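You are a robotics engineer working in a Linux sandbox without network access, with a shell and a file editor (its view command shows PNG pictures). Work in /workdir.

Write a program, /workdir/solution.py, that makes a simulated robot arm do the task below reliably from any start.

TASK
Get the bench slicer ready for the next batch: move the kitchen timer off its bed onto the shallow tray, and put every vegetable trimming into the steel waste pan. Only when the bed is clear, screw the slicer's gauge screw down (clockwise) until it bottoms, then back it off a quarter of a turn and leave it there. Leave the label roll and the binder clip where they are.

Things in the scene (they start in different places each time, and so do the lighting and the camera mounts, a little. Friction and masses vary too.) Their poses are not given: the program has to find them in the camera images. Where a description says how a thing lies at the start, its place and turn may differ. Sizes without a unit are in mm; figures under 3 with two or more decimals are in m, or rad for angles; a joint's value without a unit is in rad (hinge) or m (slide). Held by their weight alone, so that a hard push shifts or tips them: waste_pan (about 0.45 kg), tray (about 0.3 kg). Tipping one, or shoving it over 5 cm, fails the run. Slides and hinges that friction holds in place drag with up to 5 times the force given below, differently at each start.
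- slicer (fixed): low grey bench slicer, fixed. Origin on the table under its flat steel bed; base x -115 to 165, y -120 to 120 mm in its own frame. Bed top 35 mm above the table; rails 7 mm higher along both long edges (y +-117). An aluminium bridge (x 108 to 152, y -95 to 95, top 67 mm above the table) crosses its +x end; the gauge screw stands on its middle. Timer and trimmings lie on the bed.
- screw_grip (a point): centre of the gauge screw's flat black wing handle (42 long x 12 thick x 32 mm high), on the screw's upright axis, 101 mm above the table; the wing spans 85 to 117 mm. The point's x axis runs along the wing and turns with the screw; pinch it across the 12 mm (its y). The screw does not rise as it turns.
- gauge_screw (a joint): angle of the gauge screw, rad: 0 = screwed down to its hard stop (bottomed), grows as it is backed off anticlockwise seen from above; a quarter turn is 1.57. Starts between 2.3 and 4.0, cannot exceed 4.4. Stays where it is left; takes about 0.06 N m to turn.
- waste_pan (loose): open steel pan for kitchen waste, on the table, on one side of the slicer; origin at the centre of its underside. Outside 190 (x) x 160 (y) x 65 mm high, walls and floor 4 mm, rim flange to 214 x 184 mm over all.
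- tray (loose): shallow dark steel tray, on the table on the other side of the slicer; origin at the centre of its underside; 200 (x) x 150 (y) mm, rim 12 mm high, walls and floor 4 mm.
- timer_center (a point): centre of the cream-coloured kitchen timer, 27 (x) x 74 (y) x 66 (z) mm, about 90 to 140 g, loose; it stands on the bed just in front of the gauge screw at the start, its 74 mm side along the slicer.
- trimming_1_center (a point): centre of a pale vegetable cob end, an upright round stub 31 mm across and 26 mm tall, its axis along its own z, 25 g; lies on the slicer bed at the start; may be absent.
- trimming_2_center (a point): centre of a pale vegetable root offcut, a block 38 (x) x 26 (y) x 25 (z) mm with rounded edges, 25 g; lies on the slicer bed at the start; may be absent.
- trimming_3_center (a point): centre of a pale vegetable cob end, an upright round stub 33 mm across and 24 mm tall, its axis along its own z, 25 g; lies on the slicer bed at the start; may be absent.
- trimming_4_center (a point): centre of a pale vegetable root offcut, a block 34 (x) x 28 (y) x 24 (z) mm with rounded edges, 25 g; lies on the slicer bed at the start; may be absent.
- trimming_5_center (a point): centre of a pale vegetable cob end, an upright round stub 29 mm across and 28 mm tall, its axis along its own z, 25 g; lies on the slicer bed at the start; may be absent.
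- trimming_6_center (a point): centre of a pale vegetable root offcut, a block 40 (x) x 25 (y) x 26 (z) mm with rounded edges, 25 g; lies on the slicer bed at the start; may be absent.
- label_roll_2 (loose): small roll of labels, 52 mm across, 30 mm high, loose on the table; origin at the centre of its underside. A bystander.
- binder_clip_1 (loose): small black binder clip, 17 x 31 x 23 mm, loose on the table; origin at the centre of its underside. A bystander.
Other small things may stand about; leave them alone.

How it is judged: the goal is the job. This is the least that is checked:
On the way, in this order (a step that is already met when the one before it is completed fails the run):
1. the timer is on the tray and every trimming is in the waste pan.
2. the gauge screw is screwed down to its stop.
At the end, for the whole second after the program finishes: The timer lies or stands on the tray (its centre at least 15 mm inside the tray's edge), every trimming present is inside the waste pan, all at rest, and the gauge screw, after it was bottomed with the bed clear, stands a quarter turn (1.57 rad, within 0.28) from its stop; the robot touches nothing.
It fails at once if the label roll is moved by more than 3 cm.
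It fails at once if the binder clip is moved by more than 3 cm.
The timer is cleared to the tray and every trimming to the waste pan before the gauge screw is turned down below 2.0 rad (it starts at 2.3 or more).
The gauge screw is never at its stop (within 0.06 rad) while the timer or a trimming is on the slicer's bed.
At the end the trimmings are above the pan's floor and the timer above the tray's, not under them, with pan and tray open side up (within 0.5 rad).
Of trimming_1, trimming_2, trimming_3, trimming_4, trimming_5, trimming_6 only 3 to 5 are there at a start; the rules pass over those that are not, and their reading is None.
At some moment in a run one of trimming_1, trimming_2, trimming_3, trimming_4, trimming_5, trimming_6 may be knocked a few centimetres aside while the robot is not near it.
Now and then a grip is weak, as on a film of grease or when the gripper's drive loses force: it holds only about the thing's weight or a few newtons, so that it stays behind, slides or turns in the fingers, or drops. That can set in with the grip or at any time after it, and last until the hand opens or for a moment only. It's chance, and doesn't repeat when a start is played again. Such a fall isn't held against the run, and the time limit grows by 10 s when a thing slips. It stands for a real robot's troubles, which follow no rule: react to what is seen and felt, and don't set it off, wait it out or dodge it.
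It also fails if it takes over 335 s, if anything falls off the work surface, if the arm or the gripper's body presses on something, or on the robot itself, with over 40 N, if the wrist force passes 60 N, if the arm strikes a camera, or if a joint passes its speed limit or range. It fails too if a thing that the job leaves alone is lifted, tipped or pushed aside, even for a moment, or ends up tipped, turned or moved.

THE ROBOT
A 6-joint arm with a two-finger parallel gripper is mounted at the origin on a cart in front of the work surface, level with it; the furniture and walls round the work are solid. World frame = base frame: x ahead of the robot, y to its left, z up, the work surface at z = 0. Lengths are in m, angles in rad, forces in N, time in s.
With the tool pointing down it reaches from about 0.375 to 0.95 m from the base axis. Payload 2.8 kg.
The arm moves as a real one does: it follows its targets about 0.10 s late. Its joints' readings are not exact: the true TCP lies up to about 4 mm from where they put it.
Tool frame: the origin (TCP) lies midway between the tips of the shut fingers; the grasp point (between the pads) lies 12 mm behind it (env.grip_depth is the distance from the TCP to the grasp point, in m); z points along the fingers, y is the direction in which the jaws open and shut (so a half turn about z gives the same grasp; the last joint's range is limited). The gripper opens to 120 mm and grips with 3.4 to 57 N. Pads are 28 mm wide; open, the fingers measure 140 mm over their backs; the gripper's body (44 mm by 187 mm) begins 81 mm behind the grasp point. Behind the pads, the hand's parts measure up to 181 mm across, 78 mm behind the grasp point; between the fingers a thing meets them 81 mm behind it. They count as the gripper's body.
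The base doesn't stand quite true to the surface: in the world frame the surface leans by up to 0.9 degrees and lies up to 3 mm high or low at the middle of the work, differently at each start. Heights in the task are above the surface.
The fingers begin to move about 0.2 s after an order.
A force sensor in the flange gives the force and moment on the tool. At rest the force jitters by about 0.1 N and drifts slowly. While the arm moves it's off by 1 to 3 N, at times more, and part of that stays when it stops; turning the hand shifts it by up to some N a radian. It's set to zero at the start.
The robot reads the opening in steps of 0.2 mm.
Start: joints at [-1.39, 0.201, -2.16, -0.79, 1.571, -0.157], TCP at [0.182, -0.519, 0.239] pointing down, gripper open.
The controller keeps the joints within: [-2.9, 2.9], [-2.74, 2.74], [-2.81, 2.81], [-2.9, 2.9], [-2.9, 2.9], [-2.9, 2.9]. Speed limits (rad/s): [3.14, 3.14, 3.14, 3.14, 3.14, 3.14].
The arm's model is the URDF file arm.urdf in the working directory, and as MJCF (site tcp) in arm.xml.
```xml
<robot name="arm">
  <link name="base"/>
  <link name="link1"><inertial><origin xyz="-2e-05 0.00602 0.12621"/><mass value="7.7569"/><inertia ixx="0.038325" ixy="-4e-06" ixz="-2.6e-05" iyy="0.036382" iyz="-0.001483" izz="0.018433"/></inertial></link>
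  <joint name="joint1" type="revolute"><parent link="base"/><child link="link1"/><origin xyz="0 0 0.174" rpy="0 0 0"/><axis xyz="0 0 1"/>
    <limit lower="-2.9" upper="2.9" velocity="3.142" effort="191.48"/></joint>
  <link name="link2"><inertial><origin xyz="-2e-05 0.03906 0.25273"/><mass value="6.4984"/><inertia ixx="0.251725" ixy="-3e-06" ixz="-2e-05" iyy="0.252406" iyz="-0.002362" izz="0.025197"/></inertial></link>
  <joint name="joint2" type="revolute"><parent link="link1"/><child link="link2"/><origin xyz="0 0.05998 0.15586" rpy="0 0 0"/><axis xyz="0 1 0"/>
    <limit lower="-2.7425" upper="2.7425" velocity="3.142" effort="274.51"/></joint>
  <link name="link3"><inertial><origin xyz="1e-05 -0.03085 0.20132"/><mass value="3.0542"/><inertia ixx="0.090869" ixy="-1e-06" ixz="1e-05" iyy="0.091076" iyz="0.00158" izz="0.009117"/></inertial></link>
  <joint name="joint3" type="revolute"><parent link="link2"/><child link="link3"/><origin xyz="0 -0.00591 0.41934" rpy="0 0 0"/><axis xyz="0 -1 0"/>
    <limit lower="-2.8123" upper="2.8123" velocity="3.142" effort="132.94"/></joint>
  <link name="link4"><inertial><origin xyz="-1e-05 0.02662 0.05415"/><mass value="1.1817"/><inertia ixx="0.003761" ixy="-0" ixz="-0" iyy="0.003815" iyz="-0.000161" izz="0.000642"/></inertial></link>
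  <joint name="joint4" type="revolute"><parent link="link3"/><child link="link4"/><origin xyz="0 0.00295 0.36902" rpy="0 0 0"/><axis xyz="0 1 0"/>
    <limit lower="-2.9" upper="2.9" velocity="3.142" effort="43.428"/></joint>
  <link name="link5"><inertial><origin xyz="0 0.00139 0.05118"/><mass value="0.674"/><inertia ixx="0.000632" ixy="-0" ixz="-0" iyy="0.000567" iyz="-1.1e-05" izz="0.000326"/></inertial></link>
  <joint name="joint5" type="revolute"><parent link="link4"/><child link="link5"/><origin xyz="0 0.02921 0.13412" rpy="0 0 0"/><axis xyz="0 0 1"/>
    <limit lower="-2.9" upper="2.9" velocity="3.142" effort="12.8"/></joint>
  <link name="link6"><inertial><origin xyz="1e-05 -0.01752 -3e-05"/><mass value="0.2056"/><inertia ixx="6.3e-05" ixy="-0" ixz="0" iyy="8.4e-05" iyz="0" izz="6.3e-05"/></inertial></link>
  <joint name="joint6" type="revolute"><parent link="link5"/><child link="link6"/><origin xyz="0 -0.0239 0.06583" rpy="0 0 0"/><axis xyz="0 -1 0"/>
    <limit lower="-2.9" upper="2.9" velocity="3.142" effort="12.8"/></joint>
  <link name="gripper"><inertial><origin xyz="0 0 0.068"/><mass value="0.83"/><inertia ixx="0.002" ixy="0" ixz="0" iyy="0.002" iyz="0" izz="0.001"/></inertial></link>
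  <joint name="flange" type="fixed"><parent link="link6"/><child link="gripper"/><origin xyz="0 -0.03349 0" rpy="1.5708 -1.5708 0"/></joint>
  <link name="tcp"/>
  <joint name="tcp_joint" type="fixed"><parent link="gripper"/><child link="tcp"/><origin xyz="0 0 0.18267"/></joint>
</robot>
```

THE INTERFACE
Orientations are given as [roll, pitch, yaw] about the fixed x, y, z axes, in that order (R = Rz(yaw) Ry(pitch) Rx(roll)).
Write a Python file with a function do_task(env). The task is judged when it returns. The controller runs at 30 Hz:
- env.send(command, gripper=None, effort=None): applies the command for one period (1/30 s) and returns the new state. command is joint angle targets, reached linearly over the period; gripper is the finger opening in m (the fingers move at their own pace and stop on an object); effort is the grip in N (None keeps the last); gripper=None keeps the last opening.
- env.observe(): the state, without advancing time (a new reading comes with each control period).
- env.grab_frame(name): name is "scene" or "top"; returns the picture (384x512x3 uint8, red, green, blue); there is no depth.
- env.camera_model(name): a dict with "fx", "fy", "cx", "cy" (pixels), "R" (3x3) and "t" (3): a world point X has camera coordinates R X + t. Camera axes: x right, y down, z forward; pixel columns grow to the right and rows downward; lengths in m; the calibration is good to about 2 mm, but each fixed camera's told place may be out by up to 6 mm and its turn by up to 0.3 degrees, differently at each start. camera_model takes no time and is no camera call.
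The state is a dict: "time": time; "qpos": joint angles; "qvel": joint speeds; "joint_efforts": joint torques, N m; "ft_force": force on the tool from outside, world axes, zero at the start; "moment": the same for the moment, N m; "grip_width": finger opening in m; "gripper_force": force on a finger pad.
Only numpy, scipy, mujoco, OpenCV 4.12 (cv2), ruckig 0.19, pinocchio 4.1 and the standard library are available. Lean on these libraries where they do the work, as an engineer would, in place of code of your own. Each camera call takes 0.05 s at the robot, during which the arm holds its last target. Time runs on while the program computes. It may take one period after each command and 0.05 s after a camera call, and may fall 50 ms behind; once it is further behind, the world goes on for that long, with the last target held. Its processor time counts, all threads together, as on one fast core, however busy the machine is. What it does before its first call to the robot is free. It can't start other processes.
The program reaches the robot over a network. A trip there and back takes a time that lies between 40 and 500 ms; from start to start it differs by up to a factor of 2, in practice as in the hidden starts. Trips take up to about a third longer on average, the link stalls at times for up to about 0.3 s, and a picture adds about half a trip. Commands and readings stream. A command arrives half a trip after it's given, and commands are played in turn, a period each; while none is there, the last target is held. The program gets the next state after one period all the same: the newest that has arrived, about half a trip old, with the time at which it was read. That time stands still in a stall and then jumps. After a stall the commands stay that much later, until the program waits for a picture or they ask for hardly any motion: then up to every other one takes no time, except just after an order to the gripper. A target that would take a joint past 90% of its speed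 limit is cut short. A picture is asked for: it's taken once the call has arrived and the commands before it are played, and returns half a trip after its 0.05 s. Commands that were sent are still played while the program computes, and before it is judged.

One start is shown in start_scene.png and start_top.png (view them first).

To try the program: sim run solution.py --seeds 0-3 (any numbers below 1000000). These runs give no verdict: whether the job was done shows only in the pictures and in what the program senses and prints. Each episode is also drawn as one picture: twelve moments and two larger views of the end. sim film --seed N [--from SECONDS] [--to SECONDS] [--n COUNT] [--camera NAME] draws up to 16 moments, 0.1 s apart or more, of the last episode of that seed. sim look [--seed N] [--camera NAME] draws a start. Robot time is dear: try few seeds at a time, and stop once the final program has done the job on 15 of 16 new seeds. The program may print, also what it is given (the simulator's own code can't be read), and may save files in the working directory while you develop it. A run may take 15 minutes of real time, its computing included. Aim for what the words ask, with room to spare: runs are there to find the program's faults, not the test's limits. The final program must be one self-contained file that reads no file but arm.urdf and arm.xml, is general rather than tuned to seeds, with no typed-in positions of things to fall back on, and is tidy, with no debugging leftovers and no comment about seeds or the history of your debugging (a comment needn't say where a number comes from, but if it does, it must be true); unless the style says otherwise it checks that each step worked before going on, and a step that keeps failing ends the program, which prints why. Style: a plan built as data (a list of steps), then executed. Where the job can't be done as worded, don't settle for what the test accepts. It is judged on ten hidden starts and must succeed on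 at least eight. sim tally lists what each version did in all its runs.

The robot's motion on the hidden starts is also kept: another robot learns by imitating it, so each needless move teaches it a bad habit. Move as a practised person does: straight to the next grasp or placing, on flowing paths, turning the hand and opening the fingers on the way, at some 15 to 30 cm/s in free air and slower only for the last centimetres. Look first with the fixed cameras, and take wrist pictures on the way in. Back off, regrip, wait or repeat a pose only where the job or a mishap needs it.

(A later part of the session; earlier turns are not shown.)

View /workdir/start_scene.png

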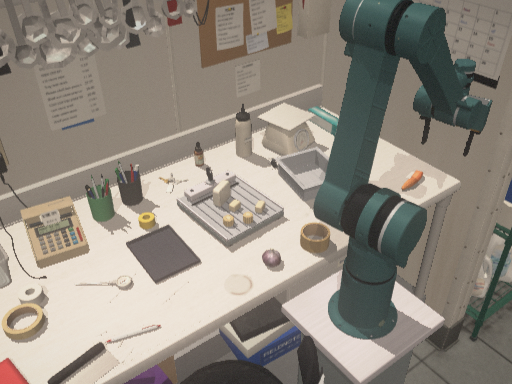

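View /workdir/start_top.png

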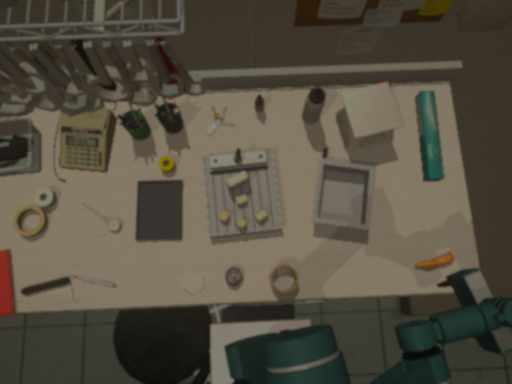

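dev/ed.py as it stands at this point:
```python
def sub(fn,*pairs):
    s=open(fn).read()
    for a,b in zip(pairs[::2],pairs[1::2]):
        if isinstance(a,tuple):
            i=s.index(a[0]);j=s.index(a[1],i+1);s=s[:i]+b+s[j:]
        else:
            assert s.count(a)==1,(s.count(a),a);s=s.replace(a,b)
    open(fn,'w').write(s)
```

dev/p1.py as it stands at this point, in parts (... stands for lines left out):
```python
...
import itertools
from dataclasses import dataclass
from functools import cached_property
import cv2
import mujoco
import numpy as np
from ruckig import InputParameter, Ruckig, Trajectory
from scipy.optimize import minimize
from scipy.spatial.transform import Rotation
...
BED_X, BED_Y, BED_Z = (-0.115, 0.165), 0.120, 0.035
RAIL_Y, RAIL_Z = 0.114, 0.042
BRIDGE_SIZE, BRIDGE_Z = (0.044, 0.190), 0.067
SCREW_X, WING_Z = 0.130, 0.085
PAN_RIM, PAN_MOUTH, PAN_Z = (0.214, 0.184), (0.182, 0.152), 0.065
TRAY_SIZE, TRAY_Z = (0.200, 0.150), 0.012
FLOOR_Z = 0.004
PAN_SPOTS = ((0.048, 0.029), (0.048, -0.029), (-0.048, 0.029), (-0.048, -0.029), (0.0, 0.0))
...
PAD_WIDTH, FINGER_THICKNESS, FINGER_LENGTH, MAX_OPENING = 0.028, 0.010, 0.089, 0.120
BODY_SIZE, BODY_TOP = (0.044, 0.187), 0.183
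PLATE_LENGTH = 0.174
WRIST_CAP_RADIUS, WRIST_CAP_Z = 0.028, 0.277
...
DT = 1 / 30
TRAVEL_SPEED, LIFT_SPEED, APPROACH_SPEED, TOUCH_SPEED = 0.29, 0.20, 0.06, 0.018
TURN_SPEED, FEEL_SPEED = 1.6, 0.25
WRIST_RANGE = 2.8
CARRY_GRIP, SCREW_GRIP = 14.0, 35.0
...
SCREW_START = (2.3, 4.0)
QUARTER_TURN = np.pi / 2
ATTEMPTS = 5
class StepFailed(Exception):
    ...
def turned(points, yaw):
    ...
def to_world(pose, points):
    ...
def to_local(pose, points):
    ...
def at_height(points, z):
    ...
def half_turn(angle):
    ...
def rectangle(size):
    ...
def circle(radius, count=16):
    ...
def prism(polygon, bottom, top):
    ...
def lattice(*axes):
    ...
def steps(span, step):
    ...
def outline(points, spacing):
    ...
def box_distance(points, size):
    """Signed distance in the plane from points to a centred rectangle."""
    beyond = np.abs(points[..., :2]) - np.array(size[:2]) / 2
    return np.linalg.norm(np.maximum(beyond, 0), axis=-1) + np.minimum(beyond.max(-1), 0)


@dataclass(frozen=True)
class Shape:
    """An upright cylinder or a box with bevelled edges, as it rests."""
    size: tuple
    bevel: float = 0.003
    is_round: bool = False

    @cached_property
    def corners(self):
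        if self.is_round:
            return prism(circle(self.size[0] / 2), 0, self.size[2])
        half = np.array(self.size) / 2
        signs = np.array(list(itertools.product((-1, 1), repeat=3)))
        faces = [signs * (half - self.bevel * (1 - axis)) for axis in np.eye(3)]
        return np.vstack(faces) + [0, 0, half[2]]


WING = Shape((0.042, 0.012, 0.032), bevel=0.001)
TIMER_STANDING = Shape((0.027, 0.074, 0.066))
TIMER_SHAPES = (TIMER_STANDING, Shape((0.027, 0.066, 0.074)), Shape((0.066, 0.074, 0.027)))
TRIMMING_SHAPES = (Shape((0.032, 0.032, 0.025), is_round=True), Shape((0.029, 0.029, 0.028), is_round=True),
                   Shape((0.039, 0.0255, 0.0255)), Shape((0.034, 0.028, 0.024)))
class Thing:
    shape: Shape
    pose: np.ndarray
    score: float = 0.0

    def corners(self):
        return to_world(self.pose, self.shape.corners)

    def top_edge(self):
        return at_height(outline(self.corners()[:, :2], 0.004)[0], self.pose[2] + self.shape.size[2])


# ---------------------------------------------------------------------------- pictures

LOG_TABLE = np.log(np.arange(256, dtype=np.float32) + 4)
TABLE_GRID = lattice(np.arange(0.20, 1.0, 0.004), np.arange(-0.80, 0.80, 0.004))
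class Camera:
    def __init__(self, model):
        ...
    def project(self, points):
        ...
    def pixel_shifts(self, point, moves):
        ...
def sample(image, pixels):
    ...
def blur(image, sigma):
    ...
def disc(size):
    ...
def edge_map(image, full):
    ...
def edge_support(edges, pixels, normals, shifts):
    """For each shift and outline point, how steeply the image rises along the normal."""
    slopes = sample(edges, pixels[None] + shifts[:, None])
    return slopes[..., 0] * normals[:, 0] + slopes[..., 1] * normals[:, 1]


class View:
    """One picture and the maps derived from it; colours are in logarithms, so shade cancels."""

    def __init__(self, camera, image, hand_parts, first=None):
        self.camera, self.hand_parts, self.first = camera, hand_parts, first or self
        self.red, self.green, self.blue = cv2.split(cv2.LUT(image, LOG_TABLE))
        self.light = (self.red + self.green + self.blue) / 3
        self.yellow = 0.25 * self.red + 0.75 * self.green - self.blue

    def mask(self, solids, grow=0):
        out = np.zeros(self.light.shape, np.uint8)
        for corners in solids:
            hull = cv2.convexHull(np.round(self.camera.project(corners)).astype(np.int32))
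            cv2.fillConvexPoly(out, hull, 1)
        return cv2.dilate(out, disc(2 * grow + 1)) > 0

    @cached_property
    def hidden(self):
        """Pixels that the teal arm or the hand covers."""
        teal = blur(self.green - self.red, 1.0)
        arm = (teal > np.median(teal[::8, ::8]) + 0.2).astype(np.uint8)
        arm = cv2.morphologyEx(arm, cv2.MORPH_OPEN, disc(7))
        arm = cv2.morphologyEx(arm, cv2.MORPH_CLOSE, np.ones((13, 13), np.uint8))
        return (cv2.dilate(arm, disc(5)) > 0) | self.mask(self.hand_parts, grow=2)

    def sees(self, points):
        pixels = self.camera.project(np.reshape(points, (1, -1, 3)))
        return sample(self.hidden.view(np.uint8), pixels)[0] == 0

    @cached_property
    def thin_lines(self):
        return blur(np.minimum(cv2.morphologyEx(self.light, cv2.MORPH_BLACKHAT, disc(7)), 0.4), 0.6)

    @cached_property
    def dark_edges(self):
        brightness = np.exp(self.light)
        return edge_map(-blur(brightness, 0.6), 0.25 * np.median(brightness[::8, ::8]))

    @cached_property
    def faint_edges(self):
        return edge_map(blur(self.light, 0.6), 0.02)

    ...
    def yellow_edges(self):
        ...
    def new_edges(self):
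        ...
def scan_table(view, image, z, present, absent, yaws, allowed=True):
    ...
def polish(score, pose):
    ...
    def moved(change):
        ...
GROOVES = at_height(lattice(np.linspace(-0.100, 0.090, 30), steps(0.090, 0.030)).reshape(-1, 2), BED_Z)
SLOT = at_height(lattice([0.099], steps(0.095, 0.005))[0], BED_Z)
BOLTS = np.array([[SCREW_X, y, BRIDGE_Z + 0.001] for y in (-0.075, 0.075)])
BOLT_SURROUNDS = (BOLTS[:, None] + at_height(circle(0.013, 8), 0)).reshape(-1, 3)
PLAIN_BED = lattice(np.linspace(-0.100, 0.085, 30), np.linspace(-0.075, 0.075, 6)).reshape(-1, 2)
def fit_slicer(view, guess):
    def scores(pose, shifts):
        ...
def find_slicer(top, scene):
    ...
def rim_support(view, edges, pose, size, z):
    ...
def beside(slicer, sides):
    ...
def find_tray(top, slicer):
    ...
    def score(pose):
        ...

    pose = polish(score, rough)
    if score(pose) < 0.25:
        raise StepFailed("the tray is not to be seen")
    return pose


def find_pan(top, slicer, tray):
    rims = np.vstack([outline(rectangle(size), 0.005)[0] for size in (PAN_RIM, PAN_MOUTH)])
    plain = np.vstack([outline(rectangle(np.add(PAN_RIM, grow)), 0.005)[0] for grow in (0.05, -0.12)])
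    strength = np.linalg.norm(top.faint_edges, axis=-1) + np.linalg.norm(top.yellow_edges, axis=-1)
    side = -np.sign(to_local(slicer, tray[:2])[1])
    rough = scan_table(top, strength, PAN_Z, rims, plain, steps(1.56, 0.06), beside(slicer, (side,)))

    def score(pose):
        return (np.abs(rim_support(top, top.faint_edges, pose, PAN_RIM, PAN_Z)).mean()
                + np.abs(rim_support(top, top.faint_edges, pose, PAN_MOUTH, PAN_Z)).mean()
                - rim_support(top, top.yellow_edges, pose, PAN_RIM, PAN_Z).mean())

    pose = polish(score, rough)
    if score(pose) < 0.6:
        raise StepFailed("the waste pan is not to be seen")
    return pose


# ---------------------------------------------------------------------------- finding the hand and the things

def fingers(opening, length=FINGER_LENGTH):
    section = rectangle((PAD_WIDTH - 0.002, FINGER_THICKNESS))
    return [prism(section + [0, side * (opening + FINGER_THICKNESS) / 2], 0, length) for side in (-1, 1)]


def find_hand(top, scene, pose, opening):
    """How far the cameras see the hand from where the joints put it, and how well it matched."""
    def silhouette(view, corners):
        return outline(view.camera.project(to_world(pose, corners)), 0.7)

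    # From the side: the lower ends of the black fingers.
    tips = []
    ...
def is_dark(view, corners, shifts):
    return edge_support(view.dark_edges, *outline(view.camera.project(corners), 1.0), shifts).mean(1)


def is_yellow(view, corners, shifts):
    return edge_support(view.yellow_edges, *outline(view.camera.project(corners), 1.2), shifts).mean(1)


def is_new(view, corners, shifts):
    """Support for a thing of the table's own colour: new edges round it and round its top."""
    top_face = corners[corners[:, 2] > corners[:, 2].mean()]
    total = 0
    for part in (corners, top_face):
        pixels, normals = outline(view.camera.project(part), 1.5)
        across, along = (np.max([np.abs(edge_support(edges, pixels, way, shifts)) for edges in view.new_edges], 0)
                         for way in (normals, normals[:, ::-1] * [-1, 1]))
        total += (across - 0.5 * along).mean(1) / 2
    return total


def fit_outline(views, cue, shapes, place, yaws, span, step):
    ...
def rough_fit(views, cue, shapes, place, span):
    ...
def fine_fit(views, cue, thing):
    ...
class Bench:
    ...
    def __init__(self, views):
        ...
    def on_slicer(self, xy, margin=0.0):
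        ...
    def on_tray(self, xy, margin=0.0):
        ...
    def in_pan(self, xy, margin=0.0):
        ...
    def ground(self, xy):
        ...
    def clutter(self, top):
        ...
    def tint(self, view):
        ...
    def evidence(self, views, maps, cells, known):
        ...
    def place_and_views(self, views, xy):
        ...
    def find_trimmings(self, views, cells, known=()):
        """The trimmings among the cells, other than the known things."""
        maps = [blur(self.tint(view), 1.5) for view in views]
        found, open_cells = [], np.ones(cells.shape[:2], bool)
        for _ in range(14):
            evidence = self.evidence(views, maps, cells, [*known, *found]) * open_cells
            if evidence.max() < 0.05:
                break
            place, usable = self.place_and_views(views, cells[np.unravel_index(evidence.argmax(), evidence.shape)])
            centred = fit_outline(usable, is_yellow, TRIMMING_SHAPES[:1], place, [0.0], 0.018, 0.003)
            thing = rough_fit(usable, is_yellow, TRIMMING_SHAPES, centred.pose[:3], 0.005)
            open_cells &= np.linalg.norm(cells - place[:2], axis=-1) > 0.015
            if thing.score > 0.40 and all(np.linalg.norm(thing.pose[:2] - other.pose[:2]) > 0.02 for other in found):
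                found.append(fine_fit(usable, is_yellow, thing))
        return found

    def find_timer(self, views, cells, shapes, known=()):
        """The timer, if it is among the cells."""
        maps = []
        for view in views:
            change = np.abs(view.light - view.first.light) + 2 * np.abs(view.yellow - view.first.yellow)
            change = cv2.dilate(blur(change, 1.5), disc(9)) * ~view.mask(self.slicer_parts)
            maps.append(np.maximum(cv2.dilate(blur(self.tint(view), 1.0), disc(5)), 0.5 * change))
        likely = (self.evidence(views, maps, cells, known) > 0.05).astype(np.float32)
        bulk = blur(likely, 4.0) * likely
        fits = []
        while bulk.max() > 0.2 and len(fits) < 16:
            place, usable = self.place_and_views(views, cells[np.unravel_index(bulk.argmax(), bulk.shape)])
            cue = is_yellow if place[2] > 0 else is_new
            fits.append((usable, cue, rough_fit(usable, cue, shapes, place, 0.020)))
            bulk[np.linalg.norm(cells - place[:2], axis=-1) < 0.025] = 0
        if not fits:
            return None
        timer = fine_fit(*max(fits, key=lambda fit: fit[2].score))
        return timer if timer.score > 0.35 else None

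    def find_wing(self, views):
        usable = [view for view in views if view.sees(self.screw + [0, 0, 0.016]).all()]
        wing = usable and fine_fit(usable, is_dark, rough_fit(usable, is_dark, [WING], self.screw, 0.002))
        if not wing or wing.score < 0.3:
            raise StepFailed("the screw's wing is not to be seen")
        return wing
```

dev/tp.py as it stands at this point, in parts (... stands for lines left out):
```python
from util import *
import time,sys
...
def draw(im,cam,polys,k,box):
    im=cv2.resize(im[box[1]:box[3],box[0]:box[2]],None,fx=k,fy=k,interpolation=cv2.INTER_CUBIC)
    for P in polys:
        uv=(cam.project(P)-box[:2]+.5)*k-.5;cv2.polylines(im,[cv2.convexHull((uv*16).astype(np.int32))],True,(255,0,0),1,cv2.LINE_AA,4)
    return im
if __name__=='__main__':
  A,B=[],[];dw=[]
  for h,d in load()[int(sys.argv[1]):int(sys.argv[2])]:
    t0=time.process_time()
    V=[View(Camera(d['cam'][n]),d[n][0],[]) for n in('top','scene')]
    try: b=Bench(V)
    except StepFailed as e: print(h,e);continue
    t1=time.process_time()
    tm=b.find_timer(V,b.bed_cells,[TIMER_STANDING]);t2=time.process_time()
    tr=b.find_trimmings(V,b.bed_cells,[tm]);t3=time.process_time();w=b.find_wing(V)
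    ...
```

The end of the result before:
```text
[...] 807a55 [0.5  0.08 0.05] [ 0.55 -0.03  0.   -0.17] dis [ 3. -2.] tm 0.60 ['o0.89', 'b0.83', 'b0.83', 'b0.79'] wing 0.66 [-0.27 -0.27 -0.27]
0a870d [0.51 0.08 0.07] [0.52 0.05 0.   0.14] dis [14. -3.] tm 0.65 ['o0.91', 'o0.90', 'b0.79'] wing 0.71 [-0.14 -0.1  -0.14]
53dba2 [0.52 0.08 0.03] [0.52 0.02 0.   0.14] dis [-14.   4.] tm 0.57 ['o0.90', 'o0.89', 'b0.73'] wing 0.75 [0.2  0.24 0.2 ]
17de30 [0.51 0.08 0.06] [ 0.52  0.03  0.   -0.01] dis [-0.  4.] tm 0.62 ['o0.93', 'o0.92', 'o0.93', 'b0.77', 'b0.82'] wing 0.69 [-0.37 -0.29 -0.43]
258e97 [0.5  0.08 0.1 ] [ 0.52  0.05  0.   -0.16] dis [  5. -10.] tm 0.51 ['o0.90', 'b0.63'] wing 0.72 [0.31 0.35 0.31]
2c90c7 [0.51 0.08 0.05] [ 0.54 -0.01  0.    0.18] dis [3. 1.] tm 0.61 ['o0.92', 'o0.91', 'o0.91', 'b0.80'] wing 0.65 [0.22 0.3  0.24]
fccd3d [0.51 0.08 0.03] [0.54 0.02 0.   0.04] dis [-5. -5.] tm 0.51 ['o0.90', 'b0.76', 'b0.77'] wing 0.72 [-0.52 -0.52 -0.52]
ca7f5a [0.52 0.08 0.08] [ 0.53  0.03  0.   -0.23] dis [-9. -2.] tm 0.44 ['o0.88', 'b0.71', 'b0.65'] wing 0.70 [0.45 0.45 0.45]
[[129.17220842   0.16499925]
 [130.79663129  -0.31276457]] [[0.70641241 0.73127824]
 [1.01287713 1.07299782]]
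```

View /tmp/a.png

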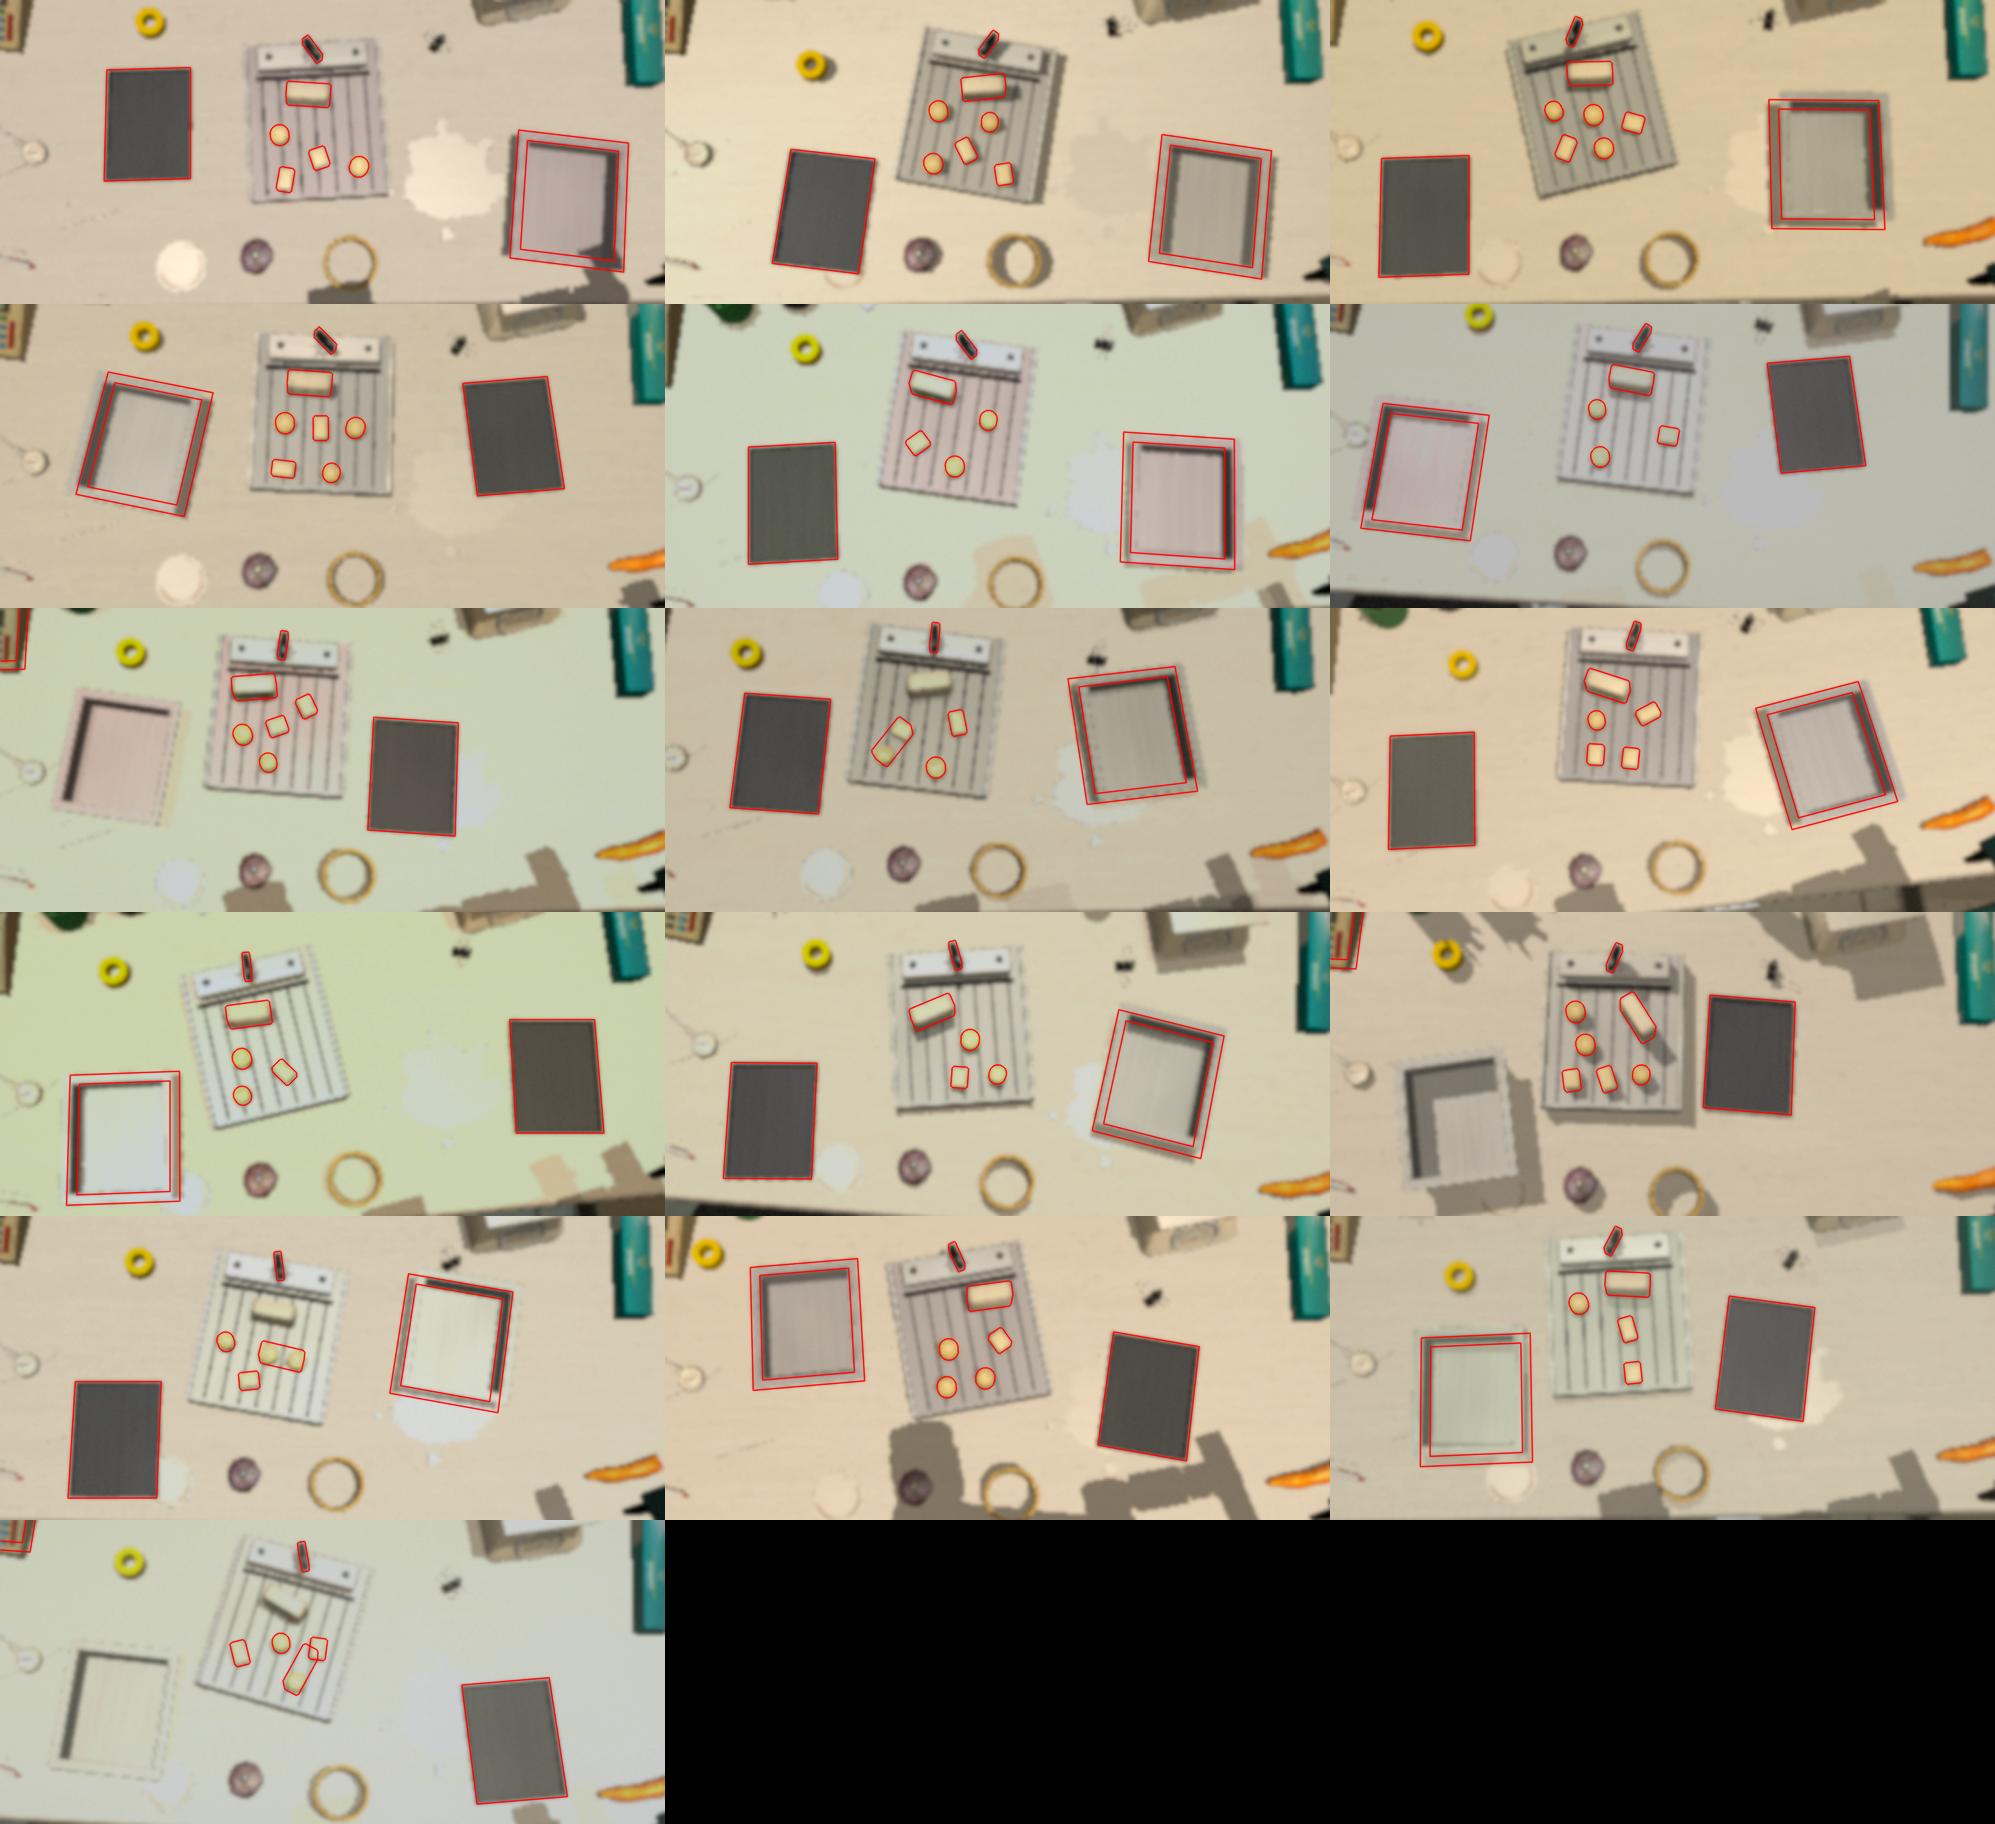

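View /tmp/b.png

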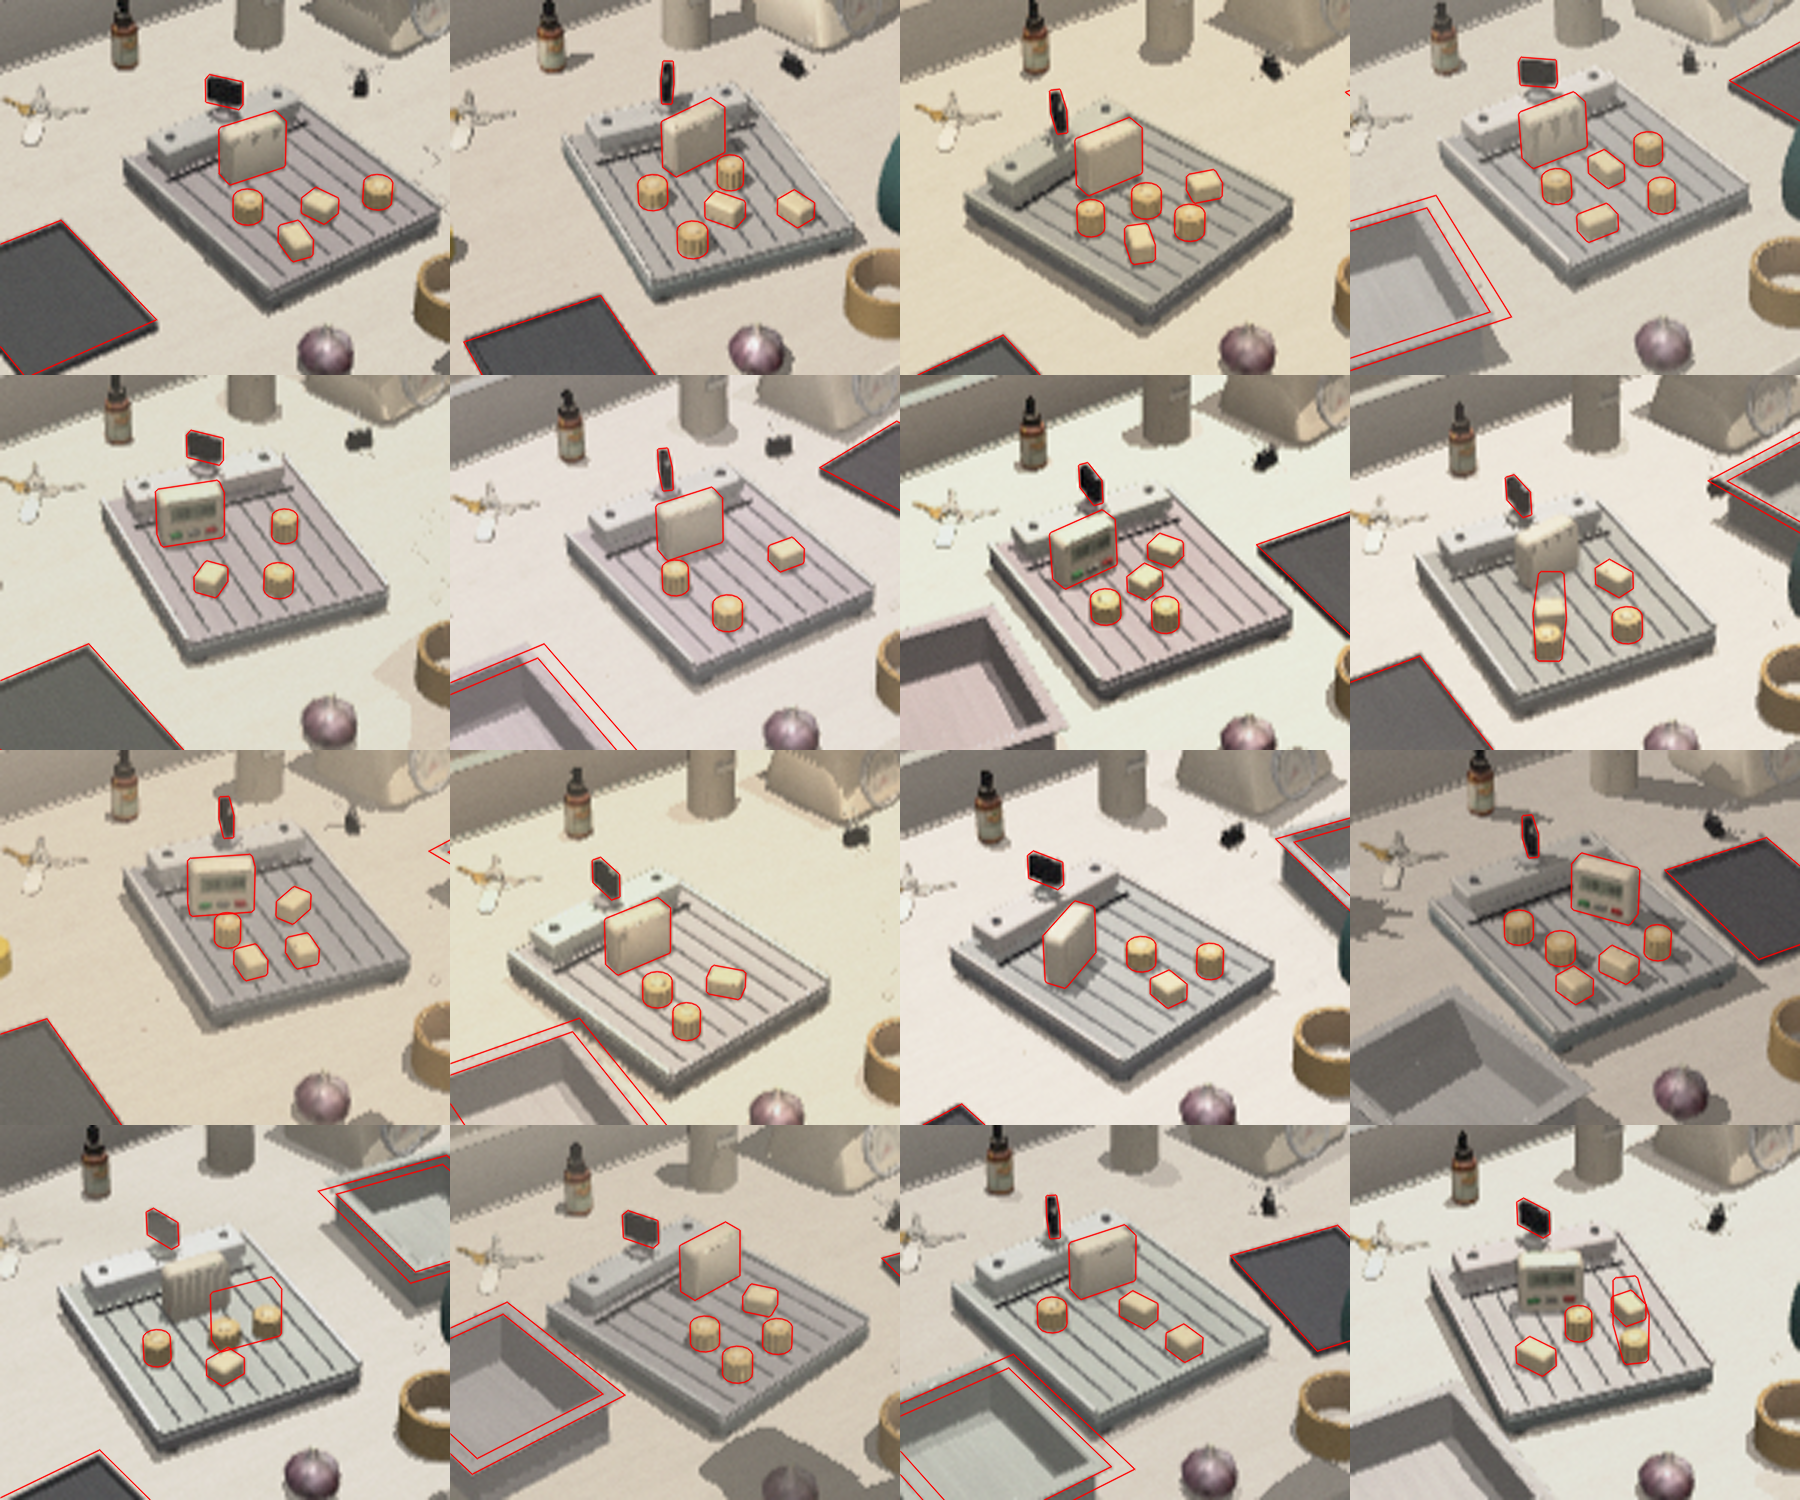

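```bash
cd /workdir/dev; python3 - <<'E'
from ed import sub
sub('p1.py',("def find_pan","# ------"),'''def find_pan(top, slicer, tray):
    """The pan's pose, from its rim and the two inner walls that face the camera, which look dark."""
    side = -np.sign(to_local(slicer, tray[:2])[1])
    walls, inward = outline(rectangle(PAN_MOUTH), 0.005)
    facing = inward @ [1, side] < 0
    walls, inward = walls[facing], inward[facing]
    plain = np.vstack([walls - 0.020 * inward, lattice(steps(0.060, 0.010), steps(0.048, 0.008)).reshape(-1, 2)])
    bands = np.minimum(cv2.morphologyEx(top.light, cv2.MORPH_BLACKHAT, disc(13)), 0.25)
    rough = scan_table(top, bands, PAN_Z / 2, walls, plain, steps(0.84, 0.06), beside(slicer, (side,)))

    def darkening(pose, z):
        pixels, inner = (top.camera.project(to_world(pose, at_height(points, z)))
                         for points in (walls, walls + 0.001 * inward))
        normals = (inner - pixels) / np.linalg.norm(inner - pixels, axis=1, keepdims=True)
        return -edge_support(top.light_edges, pixels, normals, np.zeros((1, 2))).mean()

    def score(pose):
        return (darkening(pose, PAN_Z) - 0.5 * darkening(pose, FLOOR_Z)
                - rim_support(top, top.yellow_edges, pose, PAN_RIM, PAN_Z).mean())

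    pose = polish(score, rough)
    if score(pose) < 0.6:
        raise StepFailed("the waste pan is not to be seen")
    return pose


''','''    def faint_edges(self):
        return edge_map(blur(self.light, 0.6), 0.02)''','''    def light_edges(self):
        return edge_map(blur(self.light, 0.6), 0.08)''',
'''    @cached_property
    def new_edges''','''    @cached_property
    def cream_edges(self):
        return edge_map(blur(self.yellow, 0.8), 0.02) * ~self.hidden[..., None]

    @cached_property
    def new_edges''',
"def is_new(",'''def is_cream(view, corners, shifts):
    return edge_support(view.cream_edges, *outline(view.camera.project(corners), 1.5), shifts).mean(1)


def is_new(''',"cue = is_yellow if","cue = is_cream if",
'''    def top_edge(self):''','''    def overlaps(self, other):
        return box_distance(to_local(self.pose, other.pose[:2]), self.shape.size) < 0.006

    def top_edge(self):''',
"all(np.linalg.norm(thing.pose[:2] - other.pose[:2]) > 0.02 for other in found)","not any(other.overlaps(thing) for other in (*known, *found))",
'''        if not fits:
''','''        fits = [fit for fit in fits if not any(fit[2].overlaps(thing) for thing in known)]
        if not fits:
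''',
"    def find_wing",'''    def find_all(self, views, cells, timer_shapes):
        """The timer (or None) and the trimmings; a poor trimming match may be a corner of the timer."""
        trimmings = self.find_trimmings(views, self.bed_cells)
        certain = [thing for thing in trimmings if thing.score > 0.6]
        timer = self.find_timer(views, cells, timer_shapes, certain)
        if timer is None:
            return None, trimmings
        return timer, certain + self.find_trimmings(views, self.bed_cells, [timer, *certain])

    def find_wing''')
sub('tp.py',("    tm=b.find_timer","w=b.find_wing"),"    tm,tr=b.find_all(V,b.bed_cells,[TIMER_STANDING]);t2=time.process_time();print([round(float(t.score),2) for t in b.find_trimmings(V,b.bed_cells) if t.score<.68],end='');t3=time.process_time();")
E
python3 tp.py 0 16
cat > th.py <<'E'
from tp import *
import p1
for f in sorted(glob.glob('hand/*')):
    d=pickle.load(open(f,'rb'));C=[Camera(d['cam'][n]) for n in('top','scene')]
    b=Bench([View(c,d['shots'][0][n],[]) for c,n in zip(C,('top','scene'))])
    for s in d['shots'][1:]:
        V=[View(c,s[n],[]) for c,n in zip(C,('top','scene'))]
        t=time.process_time();o,sc=find_hand(*V,s['p'],s['st']['grip_width']);print(o*1e3,sc,time.process_time()-t)
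        p=s['p']+np.r_[o,0];z0=np.zeros((1,2))
        print('  cap',max((is_dark(V[0],to_world(p,at_height(circle(r,32),z)),z0)[0].round(2),r.round(4),z.round(3)) for r in np.arange(.024,.032,.001) for z in np.arange(.26,.295,.002)))
E
python3 th.py
```

View /tmp/a.png

```text
[]893ebb [0.52 0.21 0.13] [ 0.51 -0.03  0.    0.03] dis [6. 6.] tm 0.82 ['o0.90', 'o0.92', 'b0.81', 'b0.80'] wing 0.72 [0.57 0.61 0.57]
[]d0a78c [0.47 0.21 0.13] [ 0.51 -0.02  0.   -0.21] dis [-15.  12.] tm 0.75 ['o0.92', 'o0.92', 'o0.91', 'b0.82', 'b0.77'] wing 0.71 [-0.43 -0.43 -0.5 ]
[]9c66df [0.46 0.22 0.13] [0.52 0.05 0.   0.23] dis [ 2. -2.] tm 0.78 ['o0.92', 'o0.93', 'o0.92', 'b0.77', 'b0.82'] wing 0.73 [-0.61 -0.57 -0.61]
[]526f57 [0.47 0.19 0.12] [ 0.54 -0.03  0.   -0.05] dis [-16.  -0.] tm 0.78 ['o0.91', 'o0.91', 'o0.91', 'b0.80', 'b0.79'] wing 0.71 [0.79 0.79 0.87]
[]50a831 [0.46 0.14 0.1 ] [ 0.54  0.    0.   -0.21] dis [ 6. -0.] tm 0.76 ['o0.91', 'o0.91', 'b0.79'] wing 0.72 [0.78 0.78 0.78]
[]81d553 [0.48 0.18 0.12] [ 0.53 -0.02  0.   -0.06] dis [11.  1.] tm 0.71 ['o0.88', 'o0.89', 'b0.72'] wing 0.72 [-0.43 -0.39 -0.43]
[]dcbf51 [0.49 0.16 0.11] [ 0.54  0.03  0.   -0.12] dis [8. 3.] tm 0.73 ['o0.92', 'o0.90', 'b0.75', 'b0.74'] wing 0.76 [-0.07 -0.07 -0.07]
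[0.64]efb971 [0.48 0.17 0.12] [ 0.53  0.04  0.   -0.14] dis [-13.   2.] tm 0.71 ['o0.84', 'o0.88', 'b0.64', 'b0.72'] wing 0.73 [ 0.02  0.06 -0.04]
[0.43]807a55 [0.48 0.2  0.13] [ 0.55 -0.03  0.   -0.17] dis [ 3. -2.] tm 0.76 ['o0.89', 'b0.83', 'b0.83', 'b0.79'] wing 0.66 [-0.27 -0.27 -0.27]
[]0a870d [0.5  0.25 0.13] [0.52 0.05 0.   0.14] dis [14. -3.] tm 0.83 ['o0.91', 'o0.90', 'b0.79'] wing 0.71 [-0.14 -0.1  -0.14]
[]53dba2 [0.51 0.22 0.14] [0.52 0.02 0.   0.14] dis [-14.   4.] tm 0.77 ['o0.90', 'o0.89', 'b0.73'] wing 0.75 [0.2  0.24 0.2 ]
[0.43]17de30 [0.52 0.21 0.13] [ 0.52  0.03  0.   -0.01] dis [-0.  4.] tm 0.81 ['o0.93', 'o0.92', 'o0.93', 'b0.77', 'b0.82'] wing 0.69 [-0.37 -0.29 -0.43]
[0.63]258e97 [0.5  0.17 0.13] [ 0.52  0.05  0.   -0.16] dis [  5. -10.] tm 0.75 ['o0.90', 'o0.88', 'o0.90', 'b0.63'] wing 0.72 [0.31 0.35 0.31]
[]2c90c7 [0.49 0.2  0.13] [ 0.54 -0.01  0.    0.18] dis [3. 1.] tm 0.80 ['o0.92', 'o0.91', 'o0.91', 'b0.80'] wing 0.65 [0.22 0.3  0.24]
[]fccd3d [0.49 0.18 0.13] [0.54 0.02 0.   0.04] dis [-5. -5.] tm 0.74 ['o0.90', 'b0.76', 'b0.77'] wing 0.72 [-0.52 -0.52 -0.52]
[0.65]ca7f5a [0.48 0.15 0.1 ] [ 0.53  0.03  0.   -0.23] dis [-9. -2.] tm 0.53 ['o0.88', 'o0.88', 'b0.71', 'b0.65'] wing 0.70 [0.45 0.45 0.45]
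[[129.17220842   0.16499925]
 [130.79663129  -0.31276457]] [[0.70641241 0.73127824]
 [1.01287713 1.07299782]]
[-6.25  4.25  1.25] 0.49376403517207895 0.019030587999999904
  cap (np.float64(0.58), np.float64(0.031), np.float64(0.274))
[-4.75  6.25  1.5 ] 0.2676790490504899 0.01838013599999999
  cap (np.float64(0.43), np.float64(0.031), np.float64(0.27))
[-2.75  2.   -2.75] 0.4705987537829152 0.018339026999999897
  cap (np.float64(0.51), np.float64(0.031), np.float64(0.272))
[-1.5   1.    7.25] 0.44216185655099544 0.01941381799999986
  cap (np.float64(0.54), np.float64(0.031), np.float64(0.276))
[0.25 1.75 7.75] 0.2096490392363525 0.01843703700000021
  cap (np.float64(0.45), np.float64(0.031), np.float64(0.27))
[-1.   -1.25  3.25] 0.45919824786873603 0.01941460699999986
  cap (np.float64(0.47), np.float64(0.031), np.float64(0.276))
```

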